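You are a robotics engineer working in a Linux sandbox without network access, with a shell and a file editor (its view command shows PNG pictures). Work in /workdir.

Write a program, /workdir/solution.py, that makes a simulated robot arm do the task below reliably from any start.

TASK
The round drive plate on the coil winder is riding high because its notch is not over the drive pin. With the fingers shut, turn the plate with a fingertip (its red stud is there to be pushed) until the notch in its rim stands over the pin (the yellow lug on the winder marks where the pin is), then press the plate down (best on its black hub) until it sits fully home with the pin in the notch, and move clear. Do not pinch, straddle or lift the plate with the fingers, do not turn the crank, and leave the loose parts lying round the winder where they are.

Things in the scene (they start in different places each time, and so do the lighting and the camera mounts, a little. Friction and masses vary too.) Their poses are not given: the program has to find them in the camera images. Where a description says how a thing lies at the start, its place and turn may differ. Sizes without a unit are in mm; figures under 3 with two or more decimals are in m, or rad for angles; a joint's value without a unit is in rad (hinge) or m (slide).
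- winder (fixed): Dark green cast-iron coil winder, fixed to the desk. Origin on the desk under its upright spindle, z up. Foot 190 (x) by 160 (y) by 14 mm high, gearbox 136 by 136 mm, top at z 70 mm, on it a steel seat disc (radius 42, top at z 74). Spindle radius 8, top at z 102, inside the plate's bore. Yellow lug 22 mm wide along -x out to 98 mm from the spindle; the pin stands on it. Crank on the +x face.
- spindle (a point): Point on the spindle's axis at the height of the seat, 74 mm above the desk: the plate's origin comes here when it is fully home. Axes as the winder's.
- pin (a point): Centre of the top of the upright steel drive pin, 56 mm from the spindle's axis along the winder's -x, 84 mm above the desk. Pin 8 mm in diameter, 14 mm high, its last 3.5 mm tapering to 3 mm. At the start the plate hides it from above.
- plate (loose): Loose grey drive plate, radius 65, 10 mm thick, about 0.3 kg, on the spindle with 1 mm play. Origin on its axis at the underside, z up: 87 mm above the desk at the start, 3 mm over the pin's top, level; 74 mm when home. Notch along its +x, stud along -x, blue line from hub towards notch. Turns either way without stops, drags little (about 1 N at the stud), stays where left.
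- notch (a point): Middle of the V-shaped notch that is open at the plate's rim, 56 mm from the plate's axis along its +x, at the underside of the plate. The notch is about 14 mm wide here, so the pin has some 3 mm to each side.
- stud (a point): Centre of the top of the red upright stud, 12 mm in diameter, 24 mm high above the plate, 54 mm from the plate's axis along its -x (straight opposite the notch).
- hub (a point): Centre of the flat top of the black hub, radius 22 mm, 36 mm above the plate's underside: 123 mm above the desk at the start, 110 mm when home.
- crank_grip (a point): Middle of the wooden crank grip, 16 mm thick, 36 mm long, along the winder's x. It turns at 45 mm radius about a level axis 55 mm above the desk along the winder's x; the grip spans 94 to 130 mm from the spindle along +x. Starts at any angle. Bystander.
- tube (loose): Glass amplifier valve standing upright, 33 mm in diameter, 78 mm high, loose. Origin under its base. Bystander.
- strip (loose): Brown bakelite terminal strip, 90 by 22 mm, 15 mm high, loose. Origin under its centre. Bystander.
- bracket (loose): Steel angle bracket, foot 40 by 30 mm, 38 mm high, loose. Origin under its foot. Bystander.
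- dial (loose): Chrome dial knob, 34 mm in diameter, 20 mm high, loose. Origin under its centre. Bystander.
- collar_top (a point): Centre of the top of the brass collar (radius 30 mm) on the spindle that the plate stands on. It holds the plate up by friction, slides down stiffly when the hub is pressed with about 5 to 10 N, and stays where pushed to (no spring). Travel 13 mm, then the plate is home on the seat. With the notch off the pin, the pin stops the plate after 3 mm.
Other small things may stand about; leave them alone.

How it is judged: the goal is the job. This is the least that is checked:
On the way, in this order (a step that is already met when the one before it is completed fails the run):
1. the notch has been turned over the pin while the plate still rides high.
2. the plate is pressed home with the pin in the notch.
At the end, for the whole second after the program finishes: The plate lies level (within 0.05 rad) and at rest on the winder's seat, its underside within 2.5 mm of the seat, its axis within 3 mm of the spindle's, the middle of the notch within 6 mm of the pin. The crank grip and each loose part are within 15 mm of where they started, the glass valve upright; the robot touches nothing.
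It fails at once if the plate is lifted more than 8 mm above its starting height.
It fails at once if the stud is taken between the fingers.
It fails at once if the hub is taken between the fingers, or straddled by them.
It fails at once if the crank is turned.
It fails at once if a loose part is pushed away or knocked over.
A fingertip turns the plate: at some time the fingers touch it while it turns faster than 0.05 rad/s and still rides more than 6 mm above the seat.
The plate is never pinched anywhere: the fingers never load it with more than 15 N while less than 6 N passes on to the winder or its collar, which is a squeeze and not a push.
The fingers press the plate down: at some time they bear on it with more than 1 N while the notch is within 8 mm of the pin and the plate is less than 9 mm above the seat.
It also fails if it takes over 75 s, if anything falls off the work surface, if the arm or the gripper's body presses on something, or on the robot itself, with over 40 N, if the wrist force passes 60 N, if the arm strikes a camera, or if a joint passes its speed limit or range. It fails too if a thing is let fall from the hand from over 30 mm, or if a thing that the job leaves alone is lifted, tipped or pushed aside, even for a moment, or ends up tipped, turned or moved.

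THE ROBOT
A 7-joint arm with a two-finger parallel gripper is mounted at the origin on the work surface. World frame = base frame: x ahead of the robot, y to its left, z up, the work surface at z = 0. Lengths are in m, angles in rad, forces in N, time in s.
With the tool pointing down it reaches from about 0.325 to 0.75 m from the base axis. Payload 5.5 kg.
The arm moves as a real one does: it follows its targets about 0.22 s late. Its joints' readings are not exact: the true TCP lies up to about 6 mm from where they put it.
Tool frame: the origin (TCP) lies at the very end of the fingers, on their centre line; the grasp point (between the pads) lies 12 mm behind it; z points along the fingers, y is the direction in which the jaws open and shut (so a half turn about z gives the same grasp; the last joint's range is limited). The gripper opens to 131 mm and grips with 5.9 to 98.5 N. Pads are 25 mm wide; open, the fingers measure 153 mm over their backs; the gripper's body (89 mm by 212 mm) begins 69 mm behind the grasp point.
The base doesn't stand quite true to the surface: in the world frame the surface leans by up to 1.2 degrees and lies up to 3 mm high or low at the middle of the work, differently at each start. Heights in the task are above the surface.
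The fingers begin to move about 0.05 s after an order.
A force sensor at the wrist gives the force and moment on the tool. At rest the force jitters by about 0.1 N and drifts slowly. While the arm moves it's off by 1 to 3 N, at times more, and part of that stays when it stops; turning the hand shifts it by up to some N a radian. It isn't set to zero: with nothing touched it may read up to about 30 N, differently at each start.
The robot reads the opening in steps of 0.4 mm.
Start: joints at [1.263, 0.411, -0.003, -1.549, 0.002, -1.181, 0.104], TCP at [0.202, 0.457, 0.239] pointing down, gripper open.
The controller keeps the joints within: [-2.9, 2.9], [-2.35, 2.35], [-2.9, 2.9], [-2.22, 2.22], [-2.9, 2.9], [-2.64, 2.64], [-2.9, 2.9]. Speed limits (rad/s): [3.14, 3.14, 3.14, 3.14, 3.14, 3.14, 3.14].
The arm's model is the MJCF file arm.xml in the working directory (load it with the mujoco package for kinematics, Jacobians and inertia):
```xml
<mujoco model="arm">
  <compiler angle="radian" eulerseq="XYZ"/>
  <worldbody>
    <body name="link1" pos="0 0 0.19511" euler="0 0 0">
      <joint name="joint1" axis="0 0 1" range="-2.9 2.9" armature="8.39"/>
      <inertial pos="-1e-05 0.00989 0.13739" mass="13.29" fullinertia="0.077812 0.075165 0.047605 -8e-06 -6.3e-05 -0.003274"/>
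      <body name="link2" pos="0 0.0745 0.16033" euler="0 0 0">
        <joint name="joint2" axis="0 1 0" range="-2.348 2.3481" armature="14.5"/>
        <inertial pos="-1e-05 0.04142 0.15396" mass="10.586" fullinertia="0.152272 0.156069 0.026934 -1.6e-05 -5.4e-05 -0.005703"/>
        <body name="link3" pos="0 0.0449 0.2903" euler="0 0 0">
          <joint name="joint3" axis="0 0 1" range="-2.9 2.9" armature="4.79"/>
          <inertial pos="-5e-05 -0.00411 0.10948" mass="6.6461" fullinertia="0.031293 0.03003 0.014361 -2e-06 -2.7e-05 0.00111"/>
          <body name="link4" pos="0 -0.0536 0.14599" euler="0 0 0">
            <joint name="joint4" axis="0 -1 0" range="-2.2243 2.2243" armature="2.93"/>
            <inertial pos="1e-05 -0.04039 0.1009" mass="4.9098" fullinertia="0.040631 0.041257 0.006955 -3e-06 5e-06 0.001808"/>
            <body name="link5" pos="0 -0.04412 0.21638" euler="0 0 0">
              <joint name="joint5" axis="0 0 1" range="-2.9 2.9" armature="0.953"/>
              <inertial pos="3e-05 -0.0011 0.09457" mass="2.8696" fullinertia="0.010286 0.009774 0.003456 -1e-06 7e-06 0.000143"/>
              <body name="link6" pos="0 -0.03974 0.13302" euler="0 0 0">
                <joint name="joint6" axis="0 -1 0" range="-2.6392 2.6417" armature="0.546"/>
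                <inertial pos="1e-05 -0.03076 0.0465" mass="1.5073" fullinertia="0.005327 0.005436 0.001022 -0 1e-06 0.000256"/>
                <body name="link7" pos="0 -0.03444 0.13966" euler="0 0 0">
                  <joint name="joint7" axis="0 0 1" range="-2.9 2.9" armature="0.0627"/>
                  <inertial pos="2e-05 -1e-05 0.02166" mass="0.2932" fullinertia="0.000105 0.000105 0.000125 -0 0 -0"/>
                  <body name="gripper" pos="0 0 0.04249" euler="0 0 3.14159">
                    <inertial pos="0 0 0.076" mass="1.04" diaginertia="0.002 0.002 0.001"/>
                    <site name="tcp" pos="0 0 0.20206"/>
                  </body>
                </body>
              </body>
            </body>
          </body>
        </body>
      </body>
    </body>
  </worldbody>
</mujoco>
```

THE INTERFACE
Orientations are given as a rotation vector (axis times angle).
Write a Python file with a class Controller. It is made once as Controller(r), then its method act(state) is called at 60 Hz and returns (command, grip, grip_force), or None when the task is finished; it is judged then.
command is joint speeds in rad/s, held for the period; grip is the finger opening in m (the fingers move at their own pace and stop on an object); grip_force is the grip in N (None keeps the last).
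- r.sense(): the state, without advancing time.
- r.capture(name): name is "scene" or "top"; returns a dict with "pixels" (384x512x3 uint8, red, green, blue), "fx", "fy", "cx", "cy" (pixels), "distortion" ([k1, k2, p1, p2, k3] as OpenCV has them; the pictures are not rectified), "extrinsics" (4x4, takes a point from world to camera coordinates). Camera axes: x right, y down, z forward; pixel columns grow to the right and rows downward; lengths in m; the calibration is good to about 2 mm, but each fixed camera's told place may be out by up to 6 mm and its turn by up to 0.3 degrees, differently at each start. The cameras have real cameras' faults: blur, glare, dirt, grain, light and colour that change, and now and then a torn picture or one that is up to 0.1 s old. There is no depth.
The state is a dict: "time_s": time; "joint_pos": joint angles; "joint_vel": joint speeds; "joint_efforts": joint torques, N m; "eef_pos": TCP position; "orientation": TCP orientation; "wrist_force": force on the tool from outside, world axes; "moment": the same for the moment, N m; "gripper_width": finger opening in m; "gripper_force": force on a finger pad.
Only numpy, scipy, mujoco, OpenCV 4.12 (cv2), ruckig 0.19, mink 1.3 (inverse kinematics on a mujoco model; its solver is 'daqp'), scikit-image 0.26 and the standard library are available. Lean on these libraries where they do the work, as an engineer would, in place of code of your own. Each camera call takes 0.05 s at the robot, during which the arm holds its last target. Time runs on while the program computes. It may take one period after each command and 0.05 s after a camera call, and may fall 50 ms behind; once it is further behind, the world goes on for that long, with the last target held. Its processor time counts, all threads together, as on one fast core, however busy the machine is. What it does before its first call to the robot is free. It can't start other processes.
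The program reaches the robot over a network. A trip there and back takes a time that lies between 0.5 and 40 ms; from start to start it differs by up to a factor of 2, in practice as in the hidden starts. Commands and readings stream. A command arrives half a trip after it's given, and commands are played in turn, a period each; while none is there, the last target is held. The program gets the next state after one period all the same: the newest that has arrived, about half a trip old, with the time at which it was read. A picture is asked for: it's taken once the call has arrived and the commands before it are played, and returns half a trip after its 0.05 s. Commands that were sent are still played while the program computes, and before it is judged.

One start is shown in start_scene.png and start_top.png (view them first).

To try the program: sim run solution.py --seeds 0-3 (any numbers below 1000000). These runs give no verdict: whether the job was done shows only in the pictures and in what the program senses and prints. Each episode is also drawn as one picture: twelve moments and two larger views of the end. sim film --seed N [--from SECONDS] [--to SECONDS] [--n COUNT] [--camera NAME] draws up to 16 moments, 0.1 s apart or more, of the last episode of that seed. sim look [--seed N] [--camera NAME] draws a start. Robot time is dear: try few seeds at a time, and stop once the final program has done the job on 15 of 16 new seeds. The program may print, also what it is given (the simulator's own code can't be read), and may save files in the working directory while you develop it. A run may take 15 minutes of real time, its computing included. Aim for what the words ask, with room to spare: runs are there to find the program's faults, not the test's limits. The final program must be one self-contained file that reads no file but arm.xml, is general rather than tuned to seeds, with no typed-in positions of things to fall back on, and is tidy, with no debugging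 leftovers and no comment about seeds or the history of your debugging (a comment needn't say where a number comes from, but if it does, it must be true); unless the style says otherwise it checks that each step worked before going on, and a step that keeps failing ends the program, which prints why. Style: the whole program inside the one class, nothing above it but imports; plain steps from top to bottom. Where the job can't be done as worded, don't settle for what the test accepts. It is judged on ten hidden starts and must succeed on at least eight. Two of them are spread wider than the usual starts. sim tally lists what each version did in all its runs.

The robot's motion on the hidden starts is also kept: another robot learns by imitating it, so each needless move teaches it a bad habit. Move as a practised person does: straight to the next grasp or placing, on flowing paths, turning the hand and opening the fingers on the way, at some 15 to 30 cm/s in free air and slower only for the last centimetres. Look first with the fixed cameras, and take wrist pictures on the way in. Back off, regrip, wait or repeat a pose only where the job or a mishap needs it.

View /workdir/start_scene.png

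View /workdir/start_top.png

```bash
cd /workdir; ls -la; sim --help; sim run --help; sim look --help; sim film --help; nproc
```

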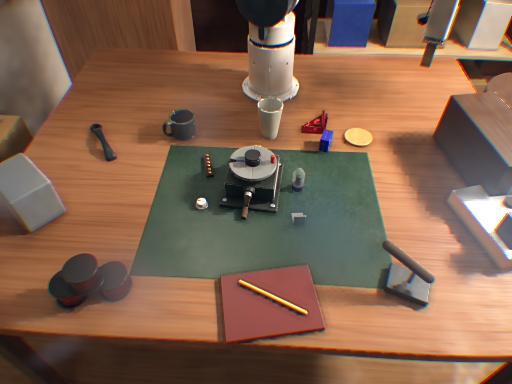

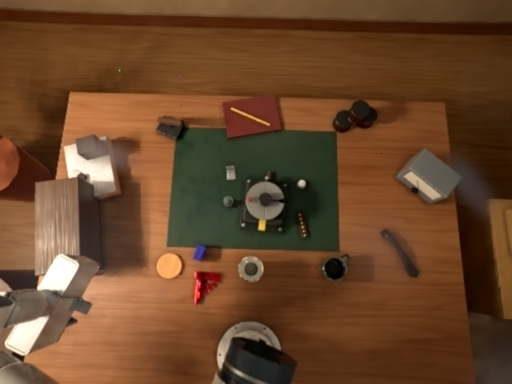

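```text
total 448
drwxr-xr-x  3 agent agent   4096 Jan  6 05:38 .
drwxr-xr-x 23 root  root    4096 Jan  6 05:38 ..
-rw-r--r--  1 agent agent   2440 Jan  1  1970 arm.xml
drwxr-xr-x  2 agent agent   4096 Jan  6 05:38 pics
-rw-r--r--  1 agent agent 223324 Jan  1  1970 start_scene.png
-rw-r--r--  1 agent agent 215014 Jan  1  1970 start_top.png
usage: sim [-h] {run,look,film,tally} ...

positional arguments:
  {run,look,film,tally}

options:
  -h, --help            show this help message and exit
usage: sim run [-h] [--seeds SEEDS] [--film] program

positional arguments:
  program

options:
  -h, --help     show this help message and exit
  --seeds SEEDS
  --film
usage: sim look [-h] [--seed SEED] [--camera CAMERA]

options:
  -h, --help       show this help message and exit
  --seed SEED
  --camera CAMERA
usage: sim film [-h] [--seed SEED] [--from START] [--to STOP] [--n N]
                [--camera CAMERA]

options:
  -h, --help       show this help message and exit
  --seed SEED
  --from START
  --to STOP
  --n N
  --camera CAMERA
4
```

```bash
cd /workdir; mkdir -p data; cat > grab.py <<'E'
import numpy as np, pickle, time, os
class Controller:
    def __init__(s, r):
        s.r=r
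    def act(s, st):
        d={'state':st,'top':[],'scene':[]}
        for i in range(4):
            for c in ('top','scene'): d[c].append(s.r.capture(c))
        key='%.5f'%d['top'][0]['extrinsics'][0][3]
        pickle.dump(d,open('data/g_%s.pkl'%key,'wb'))
        print(key, st)
        for c in ('top','scene'): print({k:v for k,v in d[c][0].items() if k!='pixels'})
        return None
E
time sim run grab.py --seeds 0-3; sim look --seed 5 --camera top; ls pics data
```

```text
seed 0: ran (1.86 s)
  peaks (forces smoothed over 0.04 s; joint_speed as a share of its limit): {'wrist_N': 0.66, 'joint_speed': 0.0}
  printed:
    -0.01406 {'time_s': 0.0, 'joint_pos': array([ 1.26264276,  0.41838291, -0.00194708, -1.55591685,  0.00279231,
           -1.18107136,  0.10393183]), 'joint_vel': array([-0.003089  ,  0.0002968 , -0.00212437, -0.00036444, -0.00044286,
            0.00146384,  0.00050765]), 'joint_efforts': array([-2.33994392e-01, -5.81180922e+01, -5.19712167e+00,  2.16671226e+01,
           -1.88368010e+00, -1.16708343e-01,  2.90057957e-02]), 'eef_pos': array([0.19951148, 0.45378155, 0.23268216]), 'orientation': array([ 2.62523024,  1.71218859, -0.01851969]), 'wrist_force': array([ 2.63559847,  4.97391725, -8.32546132]), 'moment': array([ 0.12043398, -0.15612239, -0.05765265]), 'gripper_force': 0.0, 'gripper_width': 0.130986}
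    {'fx': 338.336, 'fy': 338.336, 'cx': 255.5, 'cy': 191.5, 'distortion': array([-0.05,  0.06,  0.  ,  0.  ,  0.  ]), 'extrinsics': array([[-0.02401478, -0.99962215, -0.01337308, -0.01405677],
           [-0.97379306,  0.02641634, -0.22589655,  0.56569638],
           [ 0.22616446,  0.00759776, -0.9740595 ,  1.11389737],
           [ 0.        ,  0.        ,  0.        ,  1.        ]])}
    {'fx': 379.12, 'fy': 379.12, 'cx': 252.14000000000001, 'cy': 172.94, 'distortion': array([ 0.16, -0.22,  0.  ,  0.  ,  0.  ]), 'extrinsics': array([[-0.04680358,  0.99875319,  0.0173635 ,  0.03654528],
           [ 0.72097841,  0.04580733, -0.69144185, -0.32638398],
           [-0.69137512, -0.01984325, -0.72222343,  1.45351969],
           [ 0.        ,  0.        ,  0.        ,  1.        ]])}
seed 1: ran (1.88 s)
  peaks (forces smoothed over 0.04 s; joint_speed as a share of its limit): {'wrist_N': 0.13, 'joint_speed': 0.0}
  printed:
    0.00969 {'time_s': 0.0, 'joint_pos': array([ 1.26284756,  0.41149127, -0.00206302, -1.55585439,  0.00277638,
           -1.18106051,  0.10389038]), 'joint_vel': array([-1.11472331e-04, -7.18301850e-04,  7.61843210e-04,  9.29229746e-04,
            4.14658302e-04,  4.32796880e-04,  7.09169230e-05]), 'joint_efforts': array([-1.05354137e+00, -8.32771585e+01, -5.13144962e+00,  2.19952390e+01,
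           -1.91594577e+00, -1.58464163e-02,  2.84114034e-02]), 'eef_pos': array([0.19973784, 0.45461603, 0.23611105]), 'orientation': array([ 2.62878182,  1.71479027, -0.01001802]), 'wrist_force': array([ 0.71536339, -4.80716345, -2.14859689]), 'moment': array([-0.04812361,  0.00860236, -0.05743601]), 'gripper_force': 0.0, 'gripper_width': 0.130986}
    {'fx': 338.336, 'fy': 338.336, 'cx': 255.5, 'cy': 191.5, 'distortion': array([-0.05,  0.06,  0.  ,  0.  ,  0.  ]), 'extrinsics': array([[-3.85355578e-02, -9.99223677e-01, -8.18862545e-03,
             9.69307406e-03],
           [-9.75220493e-01,  3.93939084e-02, -2.17699586e-01,
             5.63034391e-01],
           [ 2.17853163e-01, -4.03459644e-04, -9.75981473e-01,
             1.13994651e+00],
           [ 0.00000000e+00,  0.00000000e+00,  0.00000000e+00,
             1.00000000e+00]])}
    {'fx': 379.12, 'fy': 379.12, 'cx': 252.14000000000001, 'cy': 172.94, 'distortion': array([ 0.16, -0.22,  0.  ,  0.  ,  0.  ]), 'extrinsics': array([[-0.00408001,  0.99997081,  0.00645993,  0.00425601],
           [ 0.69457567,  0.00748125, -0.71938075, -0.3189263 ],
           [-0.71940808,  0.00155183, -0.69458592,  1.43975117],
           [ 0.        ,  0.        ,  0.        ,  1.        ]])}
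seed 2: ran (1.84 s)
  peaks (forces smoothed over 0.04 s; joint_speed as a share of its limit): {'wrist_N': 0.65, 'joint_speed': 0.0}
  printed:
    0.02793 {'time_s': 0.0, 'joint_pos': array([ 1.26264753,  0.41843332, -0.00197014, -1.55590784,  0.00276605,
           -1.18098495,  0.10390284]), 'joint_vel': array([-0.00185661,  0.00084506, -0.00156653, -0.00018762, -0.00056561,
           -0.00107662,  0.00015663]), 'joint_efforts': array([ 2.54281456e-02, -5.83690840e+01, -5.19988440e+00,  2.16284905e+01,
           -1.86129014e+00, -1.28933958e-01, -5.03376286e-03]), 'eef_pos': array([0.19953805, 0.45380361, 0.23266309]), 'orientation': array([ 2.62521334,  1.71221998, -0.01843184]), 'wrist_force': array([-0.19787674, -1.77807203, -7.16208605]), 'moment': array([ 0.06807285,  0.10073232, -0.02866418]), 'gripper_force': 0.0, 'gripper_width': 0.130986}
    {'fx': 338.336, 'fy': 338.336, 'cx': 255.5, 'cy': 191.5, 'distortion': array([-0.05,  0.06,  0.  ,  0.  ,  0.  ]), 'extrinsics': array([[-0.09518968, -0.9953941 , -0.01138021,  0.02793209],
           [-0.96782055,  0.0952159 , -0.232932  ,  0.5674736 ],
           [ 0.23294272, -0.01115872, -0.97242644,  1.13377571],
           [ 0.        ,  0.        ,  0.        ,  1.        ]])}
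    {'fx': 379.12, 'fy': 379.12, 'cx': 252.14000000000001, 'cy': 172.94, 'distortion': array([ 0.16, -0.22,  0.  ,  0.  ,  0.  ]), 'extrinsics': array([[-0.05298319,  0.99859412, -0.00160439,  0.05656415],
           [ 0.71798283,  0.03697783, -0.69507791, -0.34152902],
           [-0.69404138, -0.03797937, -0.71893263,  1.4551206 ],
           [ 0.        ,  0.        ,  0.        ,  1.        ]])}
seed 3: ran (1.92 s)
  peaks (forces smoothed over 0.04 s; joint_speed as a share of its limit): {'wrist_N': 0.33, 'joint_speed': 0.0}
  printed:
    -0.05034 {'time_s': 0.0, 'joint_pos': array([ 1.26244701,  0.41826748, -0.00216328, -1.54927772,  0.00274978,
           -1.18103372,  0.103909  ]), 'joint_vel': array([-0.00064724, -0.00096972, -0.00129795, -0.00044378, -0.00053819,
           -0.0010614 ,  0.00027179]), 'joint_efforts': array([ 1.20444399e+00, -5.82104584e+01, -4.70282950e+00,  2.96163358e+01,
           -1.80733051e+00, -7.41650620e-02,  3.53503495e-02]), 'eef_pos': array([0.20076997, 0.45699203, 0.23486656]), 'orientation': array([ 2.62906544,  1.7140469 , -0.01015146]), 'wrist_force': array([2.36759491, 0.03839119, 0.31468436]), 'moment': array([-0.00052049, -0.03625657, -0.02199859]), 'gripper_force': 0.0, 'gripper_width': 0.130986}
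    {'fx': 338.336, 'fy': 338.336, 'cx': 255.5, 'cy': 191.5, 'distortion': array([-0.05,  0.06,  0.  ,  0.  ,  0.  ]), 'extrinsics': array([[ 0.08951699, -0.99597712,  0.0040347 , -0.05033519],
           [-0.97153963, -0.08821115, -0.21983982,  0.54123985],
           [ 0.21931134,  0.01575953, -0.97552764,  1.13849168],
           [ 0.        ,  0.        ,  0.        ,  1.        ]])}
    {'fx': 379.12, 'fy': 379.12, 'cx': 252.14000000000001, 'cy': 172.94, 'distortion': array([ 0.16, -0.22,  0.  ,  0.  ,  0.  ]), 'extrinsics': array([[-4.03342451e-02,  9.99185792e-01, -9.49775695e-04,
             4.84642934e-02],
           [ 7.30970531e-01,  2.88590862e-02, -6.81798530e-01,
            -3.50715111e-01],
           [-6.81215995e-01, -2.81940871e-02, -7.31539378e-01,
             1.44701270e+00],
           [ 0.00000000e+00,  0.00000000e+00,  0.00000000e+00,
             1.00000000e+00]])}
4 run
picture: /workdir/pics/look_1.png
data:
g_-0.01406.pkl
g_-0.05034.pkl
g_0.00969.pkl
g_0.02793.pkl

pics:
look_1.png

real	0m6.121s
user	0m0.016s
sys	0m0.023s
```

```bash
cd /workdir; cat > view.py <<'E'
import pickle,glob,cv2,numpy as np
rows=[]
for f in sorted(glob.glob('data/g_*.pkl')):
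    d=pickle.load(open(f,'rb')); row=[]
    for c in ('top','scene'):
        p=d[c][0];E=p['extrinsics'];x=E@[.52,0,.08,1]
        u=int(p['fx']*x[0]/x[2]+p['cx']);v=int(p['fy']*x[1]/x[2]+p['cy'])
        row.append(cv2.resize(p['pixels'][v-60:v+60,u-60:u+60,::-1],None,fx=4,fy=4,interpolation=cv2.INTER_CUBIC))
        print(f,c,np.linalg.inv(E)[:3,3])
    rows.append(np.vstack(row))
cv2.imwrite('v.png',np.hstack(rows))
E
python3 view.py
```

View /workdir/v.png

View /workdir/pics/look_1.png

```text
data/g_-0.01406.pkl top [ 0.29860964 -0.03745822  1.21260319]
data/g_-0.01406.pkl scene [1.2419536  0.00729362 0.82345588]
data/g_-0.05034.pkl top [ 0.28065768 -0.0203314   1.22981926]
data/g_-0.05034.pkl scene [1.24404538 0.00249369 0.81947576]
data/g_0.00969.pkl top [ 0.30111525 -0.01203465  1.2352184 ]
data/g_0.00969.pkl scene [ 1.25730444 -0.00410417  0.77057396]
data/g_0.02793.pkl top [ 0.28776666 -0.01357758  1.23501411]
data/g_0.02793.pkl scene [1.25812283 0.01140894 0.80883515]
```

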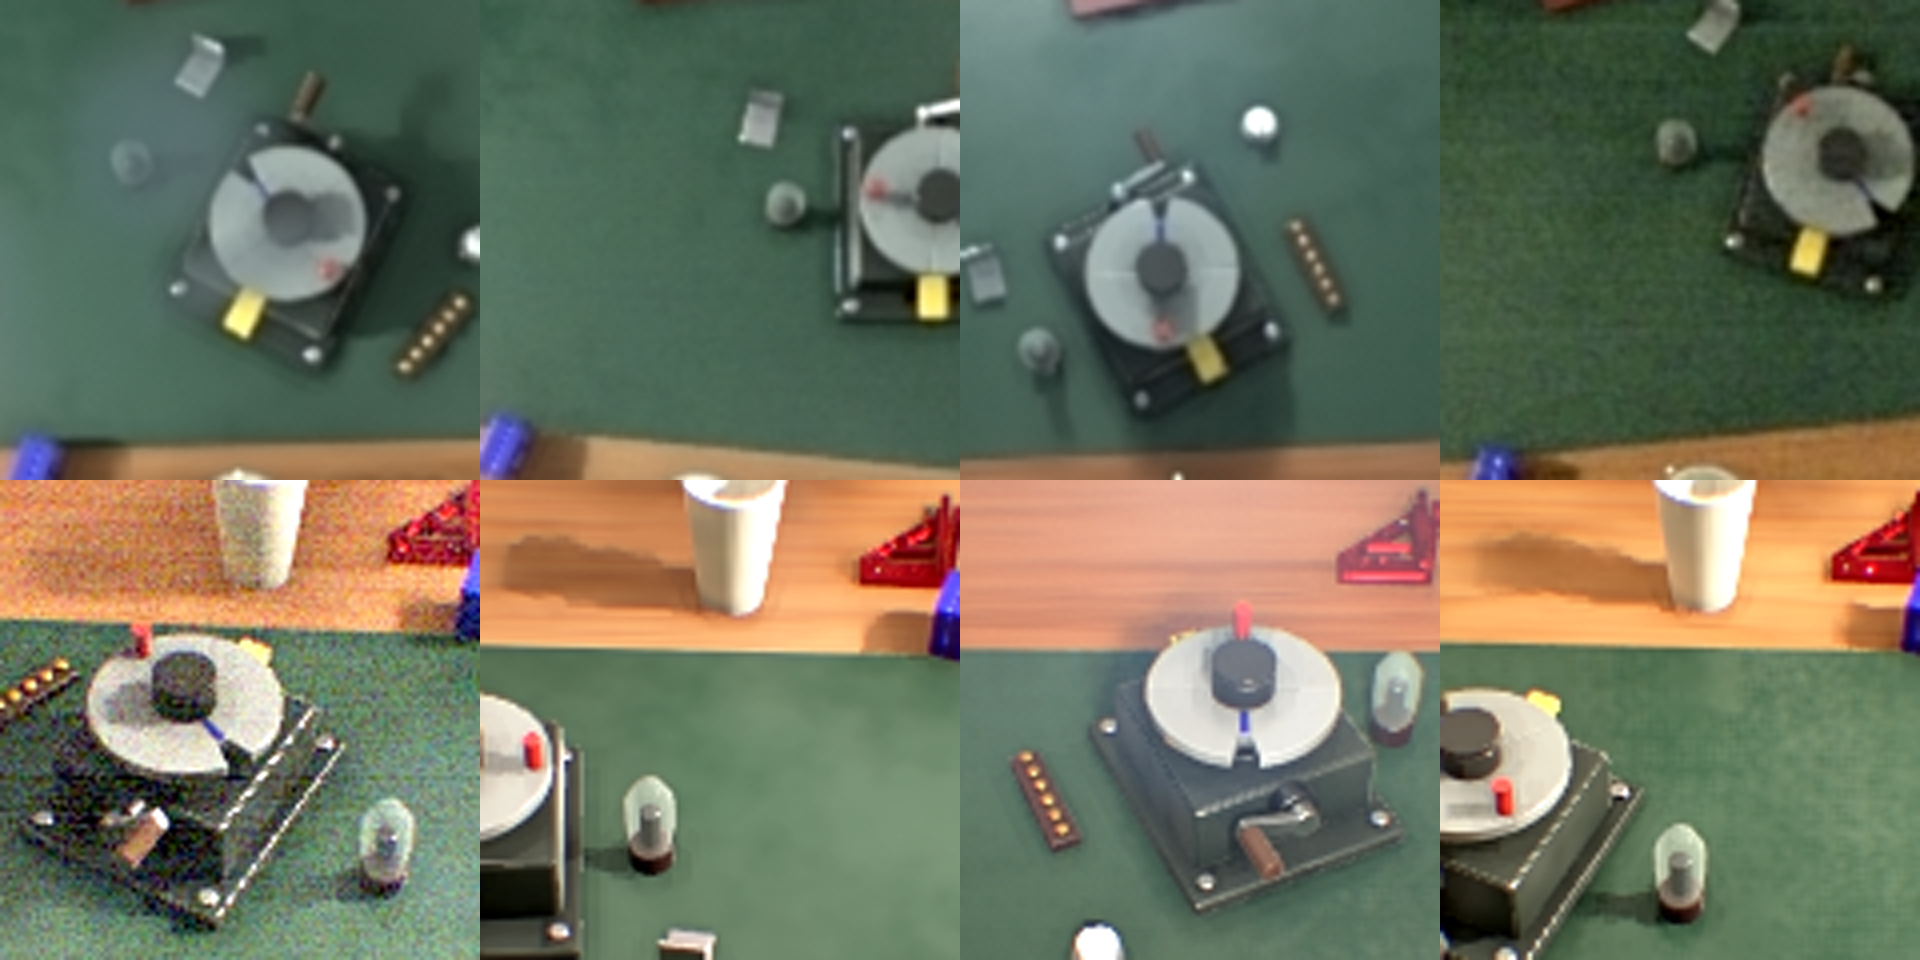

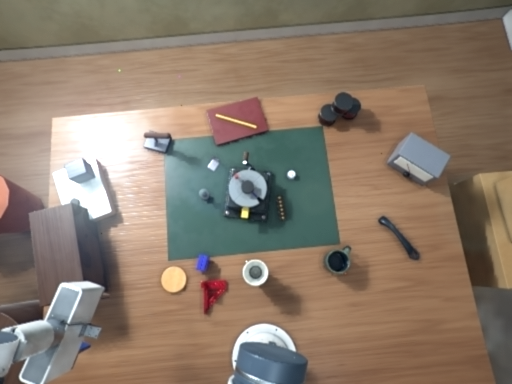

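```bash
cd /workdir; for s in 10 11 12 13 14 15 16 17 18 19 20 21; do sim look --seed $s --camera top >/dev/null; done; ls pics; python3 - <<'E'
import cv2,numpy as np
ims=[cv2.resize(cv2.imread(f'pics/look_{i}.png')[120:280,176:336],None,fx=3,fy=3,interpolation=cv2.INTER_CUBIC) for i in range(2,14)]
cv2.imwrite('v.png',np.vstack([np.hstack(ims[i:i+4]) for i in (0,4,8)]))
E
cat > probe.py <<'E'
import numpy as np, pickle, mujoco
from scipy.spatial.transform import Rotation as R
class Controller:
    def __init__(s, r):
        s.r=r; s.m=mujoco.MjModel.from_xml_path('arm.xml'); s.d=mujoco.MjData(s.m); s.g=s.run(); s.log=[]; s.pics=[]
    def act(s, st):
        s.st=st
        return next(s.g,None)
    def fk(s):
        s.d.qpos[:]=s.q; mujoco.mj_kinematics(s.m,s.d); mujoco.mj_comPos(s.m,s.d)
        return s.d.site_xpos[0].copy(), s.d.site_xmat[0].reshape(3,3).copy()
    def go(s,b,T):
        a=s.p; b=np.array(b); n=int(T*60)
        for i in range(n+40):
            u=min(1,(i+1)/n); u=u**3*(10-15*u+6*u*u); s.p=a+(b-a)*u
            p,M=s.fk(); J=np.zeros((6,7)); mujoco.mj_jacSite(s.m,s.d,J[:3],J[3:],0)
            e=np.r_[s.p[:3]-p,R.from_matrix(R.from_euler('xz',[np.pi,s.p[3]]).as_matrix()@M.T).as_rotvec()]
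            dq=np.linalg.pinv(J)@e; s.q=s.q+dq; s.log.append((s.p,s.st))
            yield dq*60,0.,20.
        s.pics.append((s.st,s.r.capture('scene'),s.r.capture('top')))
    def run(s):
        s.q=s.st['joint_pos'].copy(); p,M=s.fk(); s.p=np.r_[p,np.arctan2(M[1,0],M[0,0])]
        yield from s.go([.6,0,.17,0],3)
        yield from s.go([.70,0,.32,0],1.5)
        yield from s.go([.70,0,.32,1.57],1.5)
        pickle.dump((s.log,s.pics),open('data/probe.pkl','wb'))
E
sim run probe.py --seeds 3; python3 - <<'E'
import pickle,cv2,numpy as np
log,pics=pickle.load(open('data/probe.pkl','rb'))
cols=[]
for st,a,b in pics:
    col=[]
    for p in (a,b):
        x=p['extrinsics']@np.r_[st['eef_pos'],1];u=int(p['fx']*x[0]/x[2]+p['cx']);v=int(p['fy']*x[1]/x[2]+p['cy'])
        im=cv2.resize(p['pixels'][v-80:v+40,u-60:u+60,::-1],None,fx=5,fy=5,interpolation=cv2.INTER_CUBIC);cv2.circle(im,(305,405),3,(0,0,255),-1);col.append(im)
        print(x[2]/p['fx']*200,'mm/px')
    cols.append(np.vstack(col))
cv2.imwrite('v2.png',np.hstack(cols))
np.set_printoptions(precision=4,suppress=True,linewidth=150)
for p,s in log[::12]: print(round(s['time_s'],3),p,s['eef_pos'],s['wrist_force'].round(2),s['gripper_width'])
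E
```

View /workdir/v.png

View /workdir/v2.png

```text
look_1.png
look_10.png
look_11.png
look_12.png
look_13.png
look_2.png
look_3.png
look_4.png
look_5.png
look_6.png
look_7.png
look_8.png
look_9.png
seed 3: ran (9.77 s)
  peaks (forces smoothed over 0.04 s; joint_speed as a share of its limit): {'wrist_N': 0.89, 'joint_speed': 0.59}
seed 3 drawn, picture: /workdir/pics/film_5_3.png
1 run
0.48001224018538785 mm/px
0.650389416449324 mm/px
0.3862752771591582 mm/px
0.5762319892916186 mm/px
0.3863651581617429 mm/px
0.576370018288375 mm/px
0.0 [0.2008 0.457  0.2349 1.1555] [0.2008 0.457  0.2349] [2.37 0.04 0.31] 0.130986
0.192 [0.2021 0.4555 0.2346 1.1516] [0.2012 0.458  0.235 ] [ 2.77 -0.12  0.59] 0.11107
0.392 [0.2094 0.4472 0.2335 1.1306] [0.2026 0.4573 0.2373] [ 2.63  0.17 -0.01] 0.06511
0.592 [0.2256 0.4285 0.2308 1.0836] [0.208  0.4505 0.2373] [1.82 1.35 0.54] 0.018001
0.792 [0.252  0.3983 0.2265 1.0072] [0.2231 0.4334 0.235 ] [ 1.32  0.91 -1.19] 0.000383
0.992 [0.2879 0.3573 0.2207 0.9034] [0.2477 0.4058 0.2311] [2.54 0.9  0.03] 0.000383
1.192 [0.3314 0.3075 0.2136 0.7776] [0.2816 0.3676 0.2257] [ 2.61 -0.89 -0.65] 0.000383
1.392 [0.3796 0.2522 0.2058 0.6378] [0.3238 0.3212 0.2222] [ 0.9  -0.28  2.44] 0.000383
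1.592 [0.4294 0.1953 0.1977 0.4938] [0.3683 0.2654 0.2131] [ 1.04 -3.14  2.1 ] 0.000383
1.792 [0.4771 0.1407 0.19   0.3558] [0.4174 0.2096 0.2053] [ 3.81 -2.14  1.04] 0.000383
1.992 [0.5195 0.0922 0.1831 0.2331] [0.4666 0.1549 0.1976] [2.73 0.63 0.43] 0.000383
2.192 [0.5539 0.0528 0.1775 0.1336] [0.5098 0.1042 0.1906] [ 2.47  0.05 -1.21] 0.000383
2.392 [0.5785 0.0246 0.1735 0.0621] [0.5456 0.0584 0.1854] [ 1.14 -0.8   2.96] 0.000383
2.592 [0.5932 0.0078 0.1711 0.0197] [0.5721 0.026  0.181 ] [ 4.02 -1.43 -1.94] 0.000383
2.792 [0.5992 0.0009 0.1701 0.0024] [0.5892 0.0072 0.1779] [ 3.24 -2.12  0.48] 0.000383
2.992 [0.6  0.   0.17 0.  ] [0.598  0.0017 0.1751] [ 2.74 -0.85 -0.06] 0.000383
3.192 [0.6  0.   0.17 0.  ] [0.6006 0.0002 0.1746] [ 2.6  -0.68 -0.02] 0.000383
3.392 [0.6  0.   0.17 0.  ] [ 0.6011 -0.      0.1745] [ 2.42 -1.01  0.19] 0.000383
3.592 [0.6  0.   0.17 0.  ] [ 0.6012 -0.0003  0.1744] [ 2.69 -0.97  0.15] 0.000383
3.95 [0.6009 0.     0.1713 0.    ] [ 0.6012 -0.0004  0.1743] [ 2.77 -0.9   0.12] 0.000383
4.15 [0.6087 0.     0.183  0.    ] [ 0.6018 -0.0005  0.1755] [ 2.78 -0.98 -0.39] 0.000383
4.35 [0.6262 0.     0.2092 0.    ] [ 0.6081 -0.0006  0.1852] [ 2.06 -1.75 -0.86] 0.000383
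4.55 [0.65  0.    0.245 0.   ] [ 0.6233 -0.0005  0.2079] [2.25 0.59 0.14] 0.000383
4.75 [0.6738 0.     0.2808 0.    ] [ 0.6456 -0.0004  0.2411] [ 3.04 -0.45  0.04] 0.000383
4.95 [0.6913 0.     0.307  0.    ] [ 0.6695 -0.0004  0.2766] [ 1.03 -0.18  0.03] 0.000383
5.15 [0.6991 0.     0.3187 0.    ] [ 0.6884 -0.0006  0.3049] [ 3.34 -0.74  0.97] 0.000383
5.35 [0.7  0.   0.32 0.  ] [ 0.6981 -0.0009  0.319 ] [ 3.61 -0.58  0.76] 0.000383
5.55 [0.7  0.   0.32 0.  ] [ 0.6999 -0.0011  0.3229] [ 3.2  -1.13 -0.33] 0.000383
5.75 [0.7  0.   0.32 0.  ] [ 0.7001 -0.001   0.3252] [ 2.98 -0.63  0.46] 0.000383
5.95 [0.7  0.   0.32 0.  ] [ 0.7001 -0.0008  0.3252] [ 2.94 -0.8   0.24] 0.000383
6.308 [0.7    0.     0.32   0.0237] [ 0.7002 -0.0008  0.3251] [ 2.79 -0.69  0.36] 0.000383
6.508 [0.7    0.     0.32   0.1719] [ 0.7003 -0.0007  0.325 ] [ 2.58 -0.88  0.51] 0.000383
6.708 [0.7    0.     0.32   0.4685] [ 0.7008 -0.001   0.3244] [ 2.21  0.22 -0.07] 0.000383
6.908 [0.7    0.     0.32   0.8503] [ 0.6997 -0.001   0.3208] [ 3.61 -0.77 -0.25] 0.000383
7.108 [0.7    0.     0.32   1.2142] [ 0.6998 -0.0012  0.3213] [4.19 0.52 0.02] 0.000383
7.308 [0.7    0.     0.32   1.4651] [ 0.6998 -0.0013  0.3214] [ 2.2  -1.07 -0.31] 0.000383
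7.508 [0.7    0.     0.32   1.5634] [ 0.6998 -0.0013  0.3215] [ 3.51 -0.03 -0.24] 0.000383
7.708 [0.7  0.   0.32 1.57] [ 0.6998 -0.0013  0.3215] [ 2.23 -0.09  0.41] 0.000383
7.908 [0.7  0.   0.32 1.57] [ 0.7    -0.0011  0.3226] [1.93 0.03 0.45] 0.000383
8.108 [0.7  0.   0.32 1.57] [ 0.7001 -0.001   0.3247] [ 2.46 -0.08  0.58] 0.000383
```

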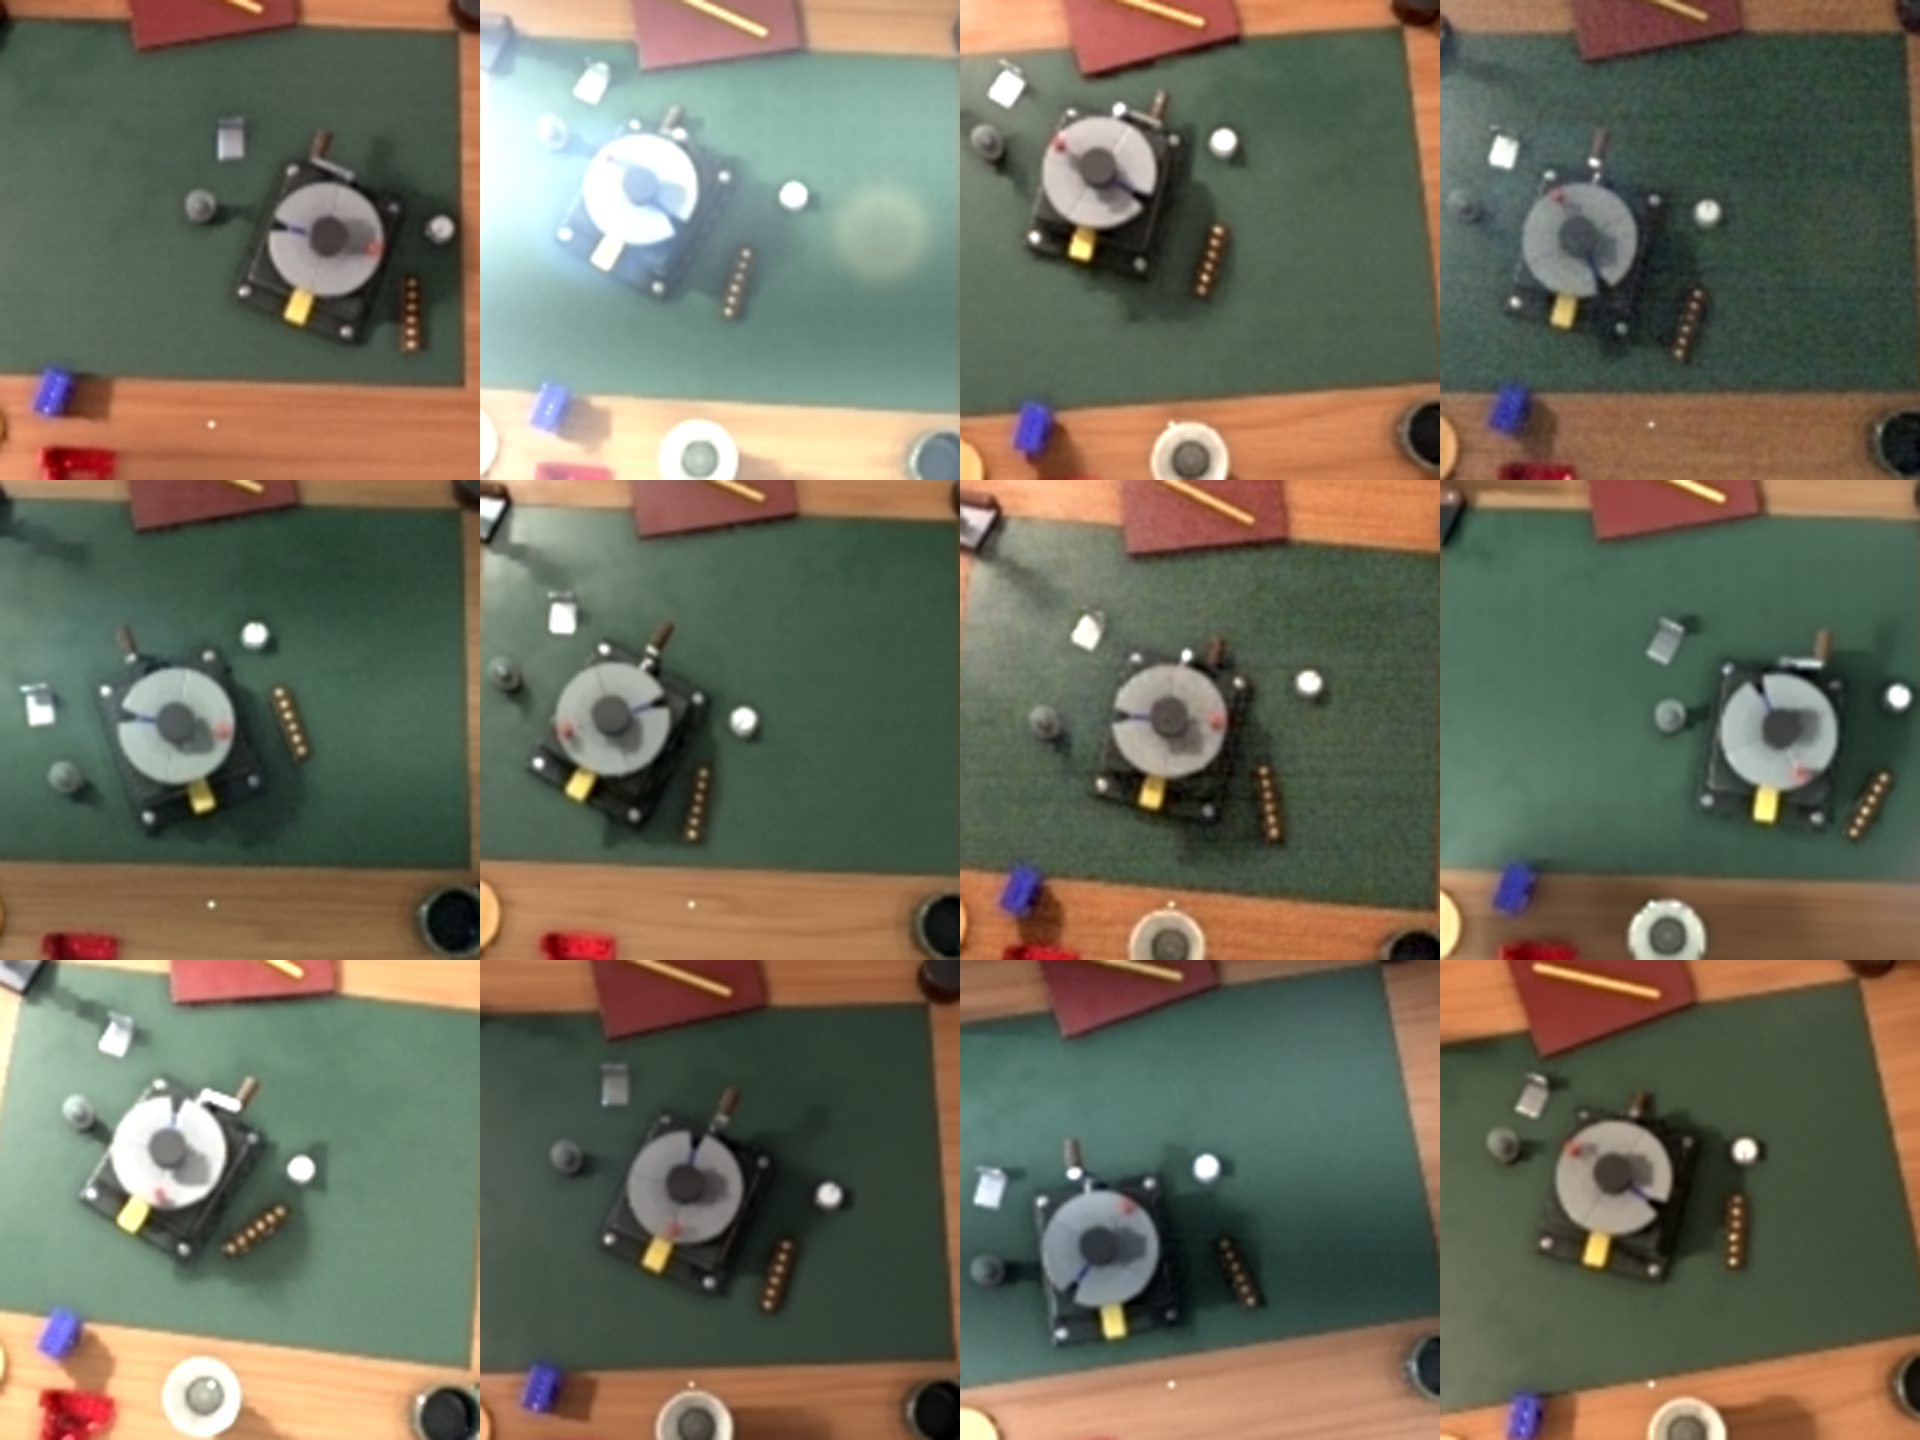

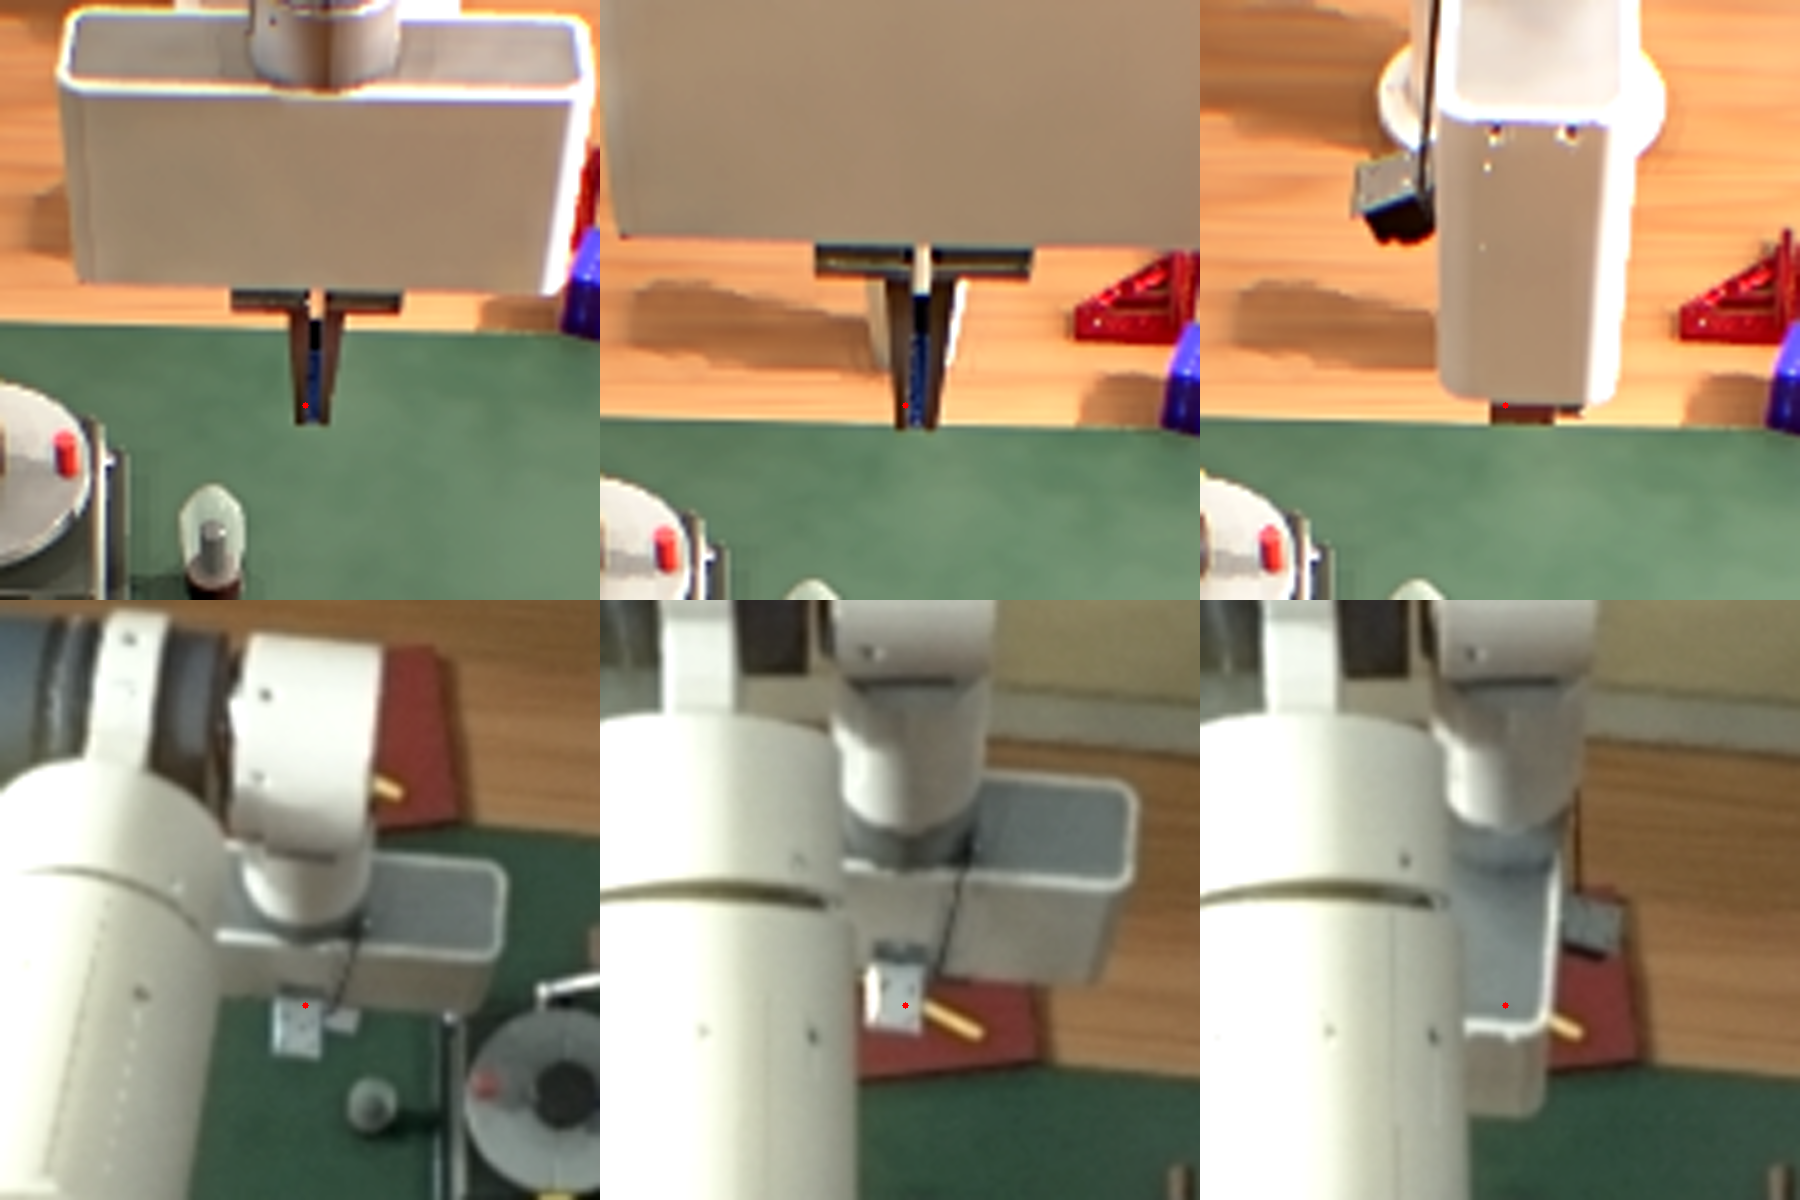

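```bash
cd /workdir; cat > ident.py <<'E'
import pickle,numpy as np,probe,cv2
log,pics=pickle.load(open('data/probe.pkl','rb'))
class Rr:
    def capture(s,n):return None
c=probe.Controller(Rr());Q=[]
for p,s in log: c.act(s);Q.append(c.q.copy())
Q=np.array(Q);t=np.array([s['time_s'] for p,s in log]);M=np.array([s['joint_pos'] for p,s in log])
im=np.full((7*170,1600,3),255,np.uint8)
for j in range(7):
    y0=85+170*j;cv2.line(im,(0,y0),(1600,y0),(200,200,200))
    for g in(-1,1):cv2.line(im,(0,y0+g*40),(1600,y0+g*40),(230,230,230))
    for lag,col in((.22,(0,0,255)),(.235,(255,0,0)),(.25,(0,0,0))):
        e=M[:,j]-np.interp(t-lag,t,Q[:,j]);cv2.polylines(im,[np.c_[t*190,y0-e*8000].astype(np.int32)],False,col)
    v=np.gradient(Q[:,j])*60;cv2.polylines(im,[np.c_[(t+.23)*190,y0-v/abs(v).max()*60].astype(np.int32)],False,(0,200,0));print(j,abs(v).max())
cv2.imwrite('v.png',im)
E
python3 ident.py
```

View /workdir/v.png

```text
0 0.7661081633271771
1 0.3474380740251737
2 0.37345644258288113
3 1.121385698634071
4 0.2890741850546938
5 0.8120931523570585
6 1.9356657653272147
```

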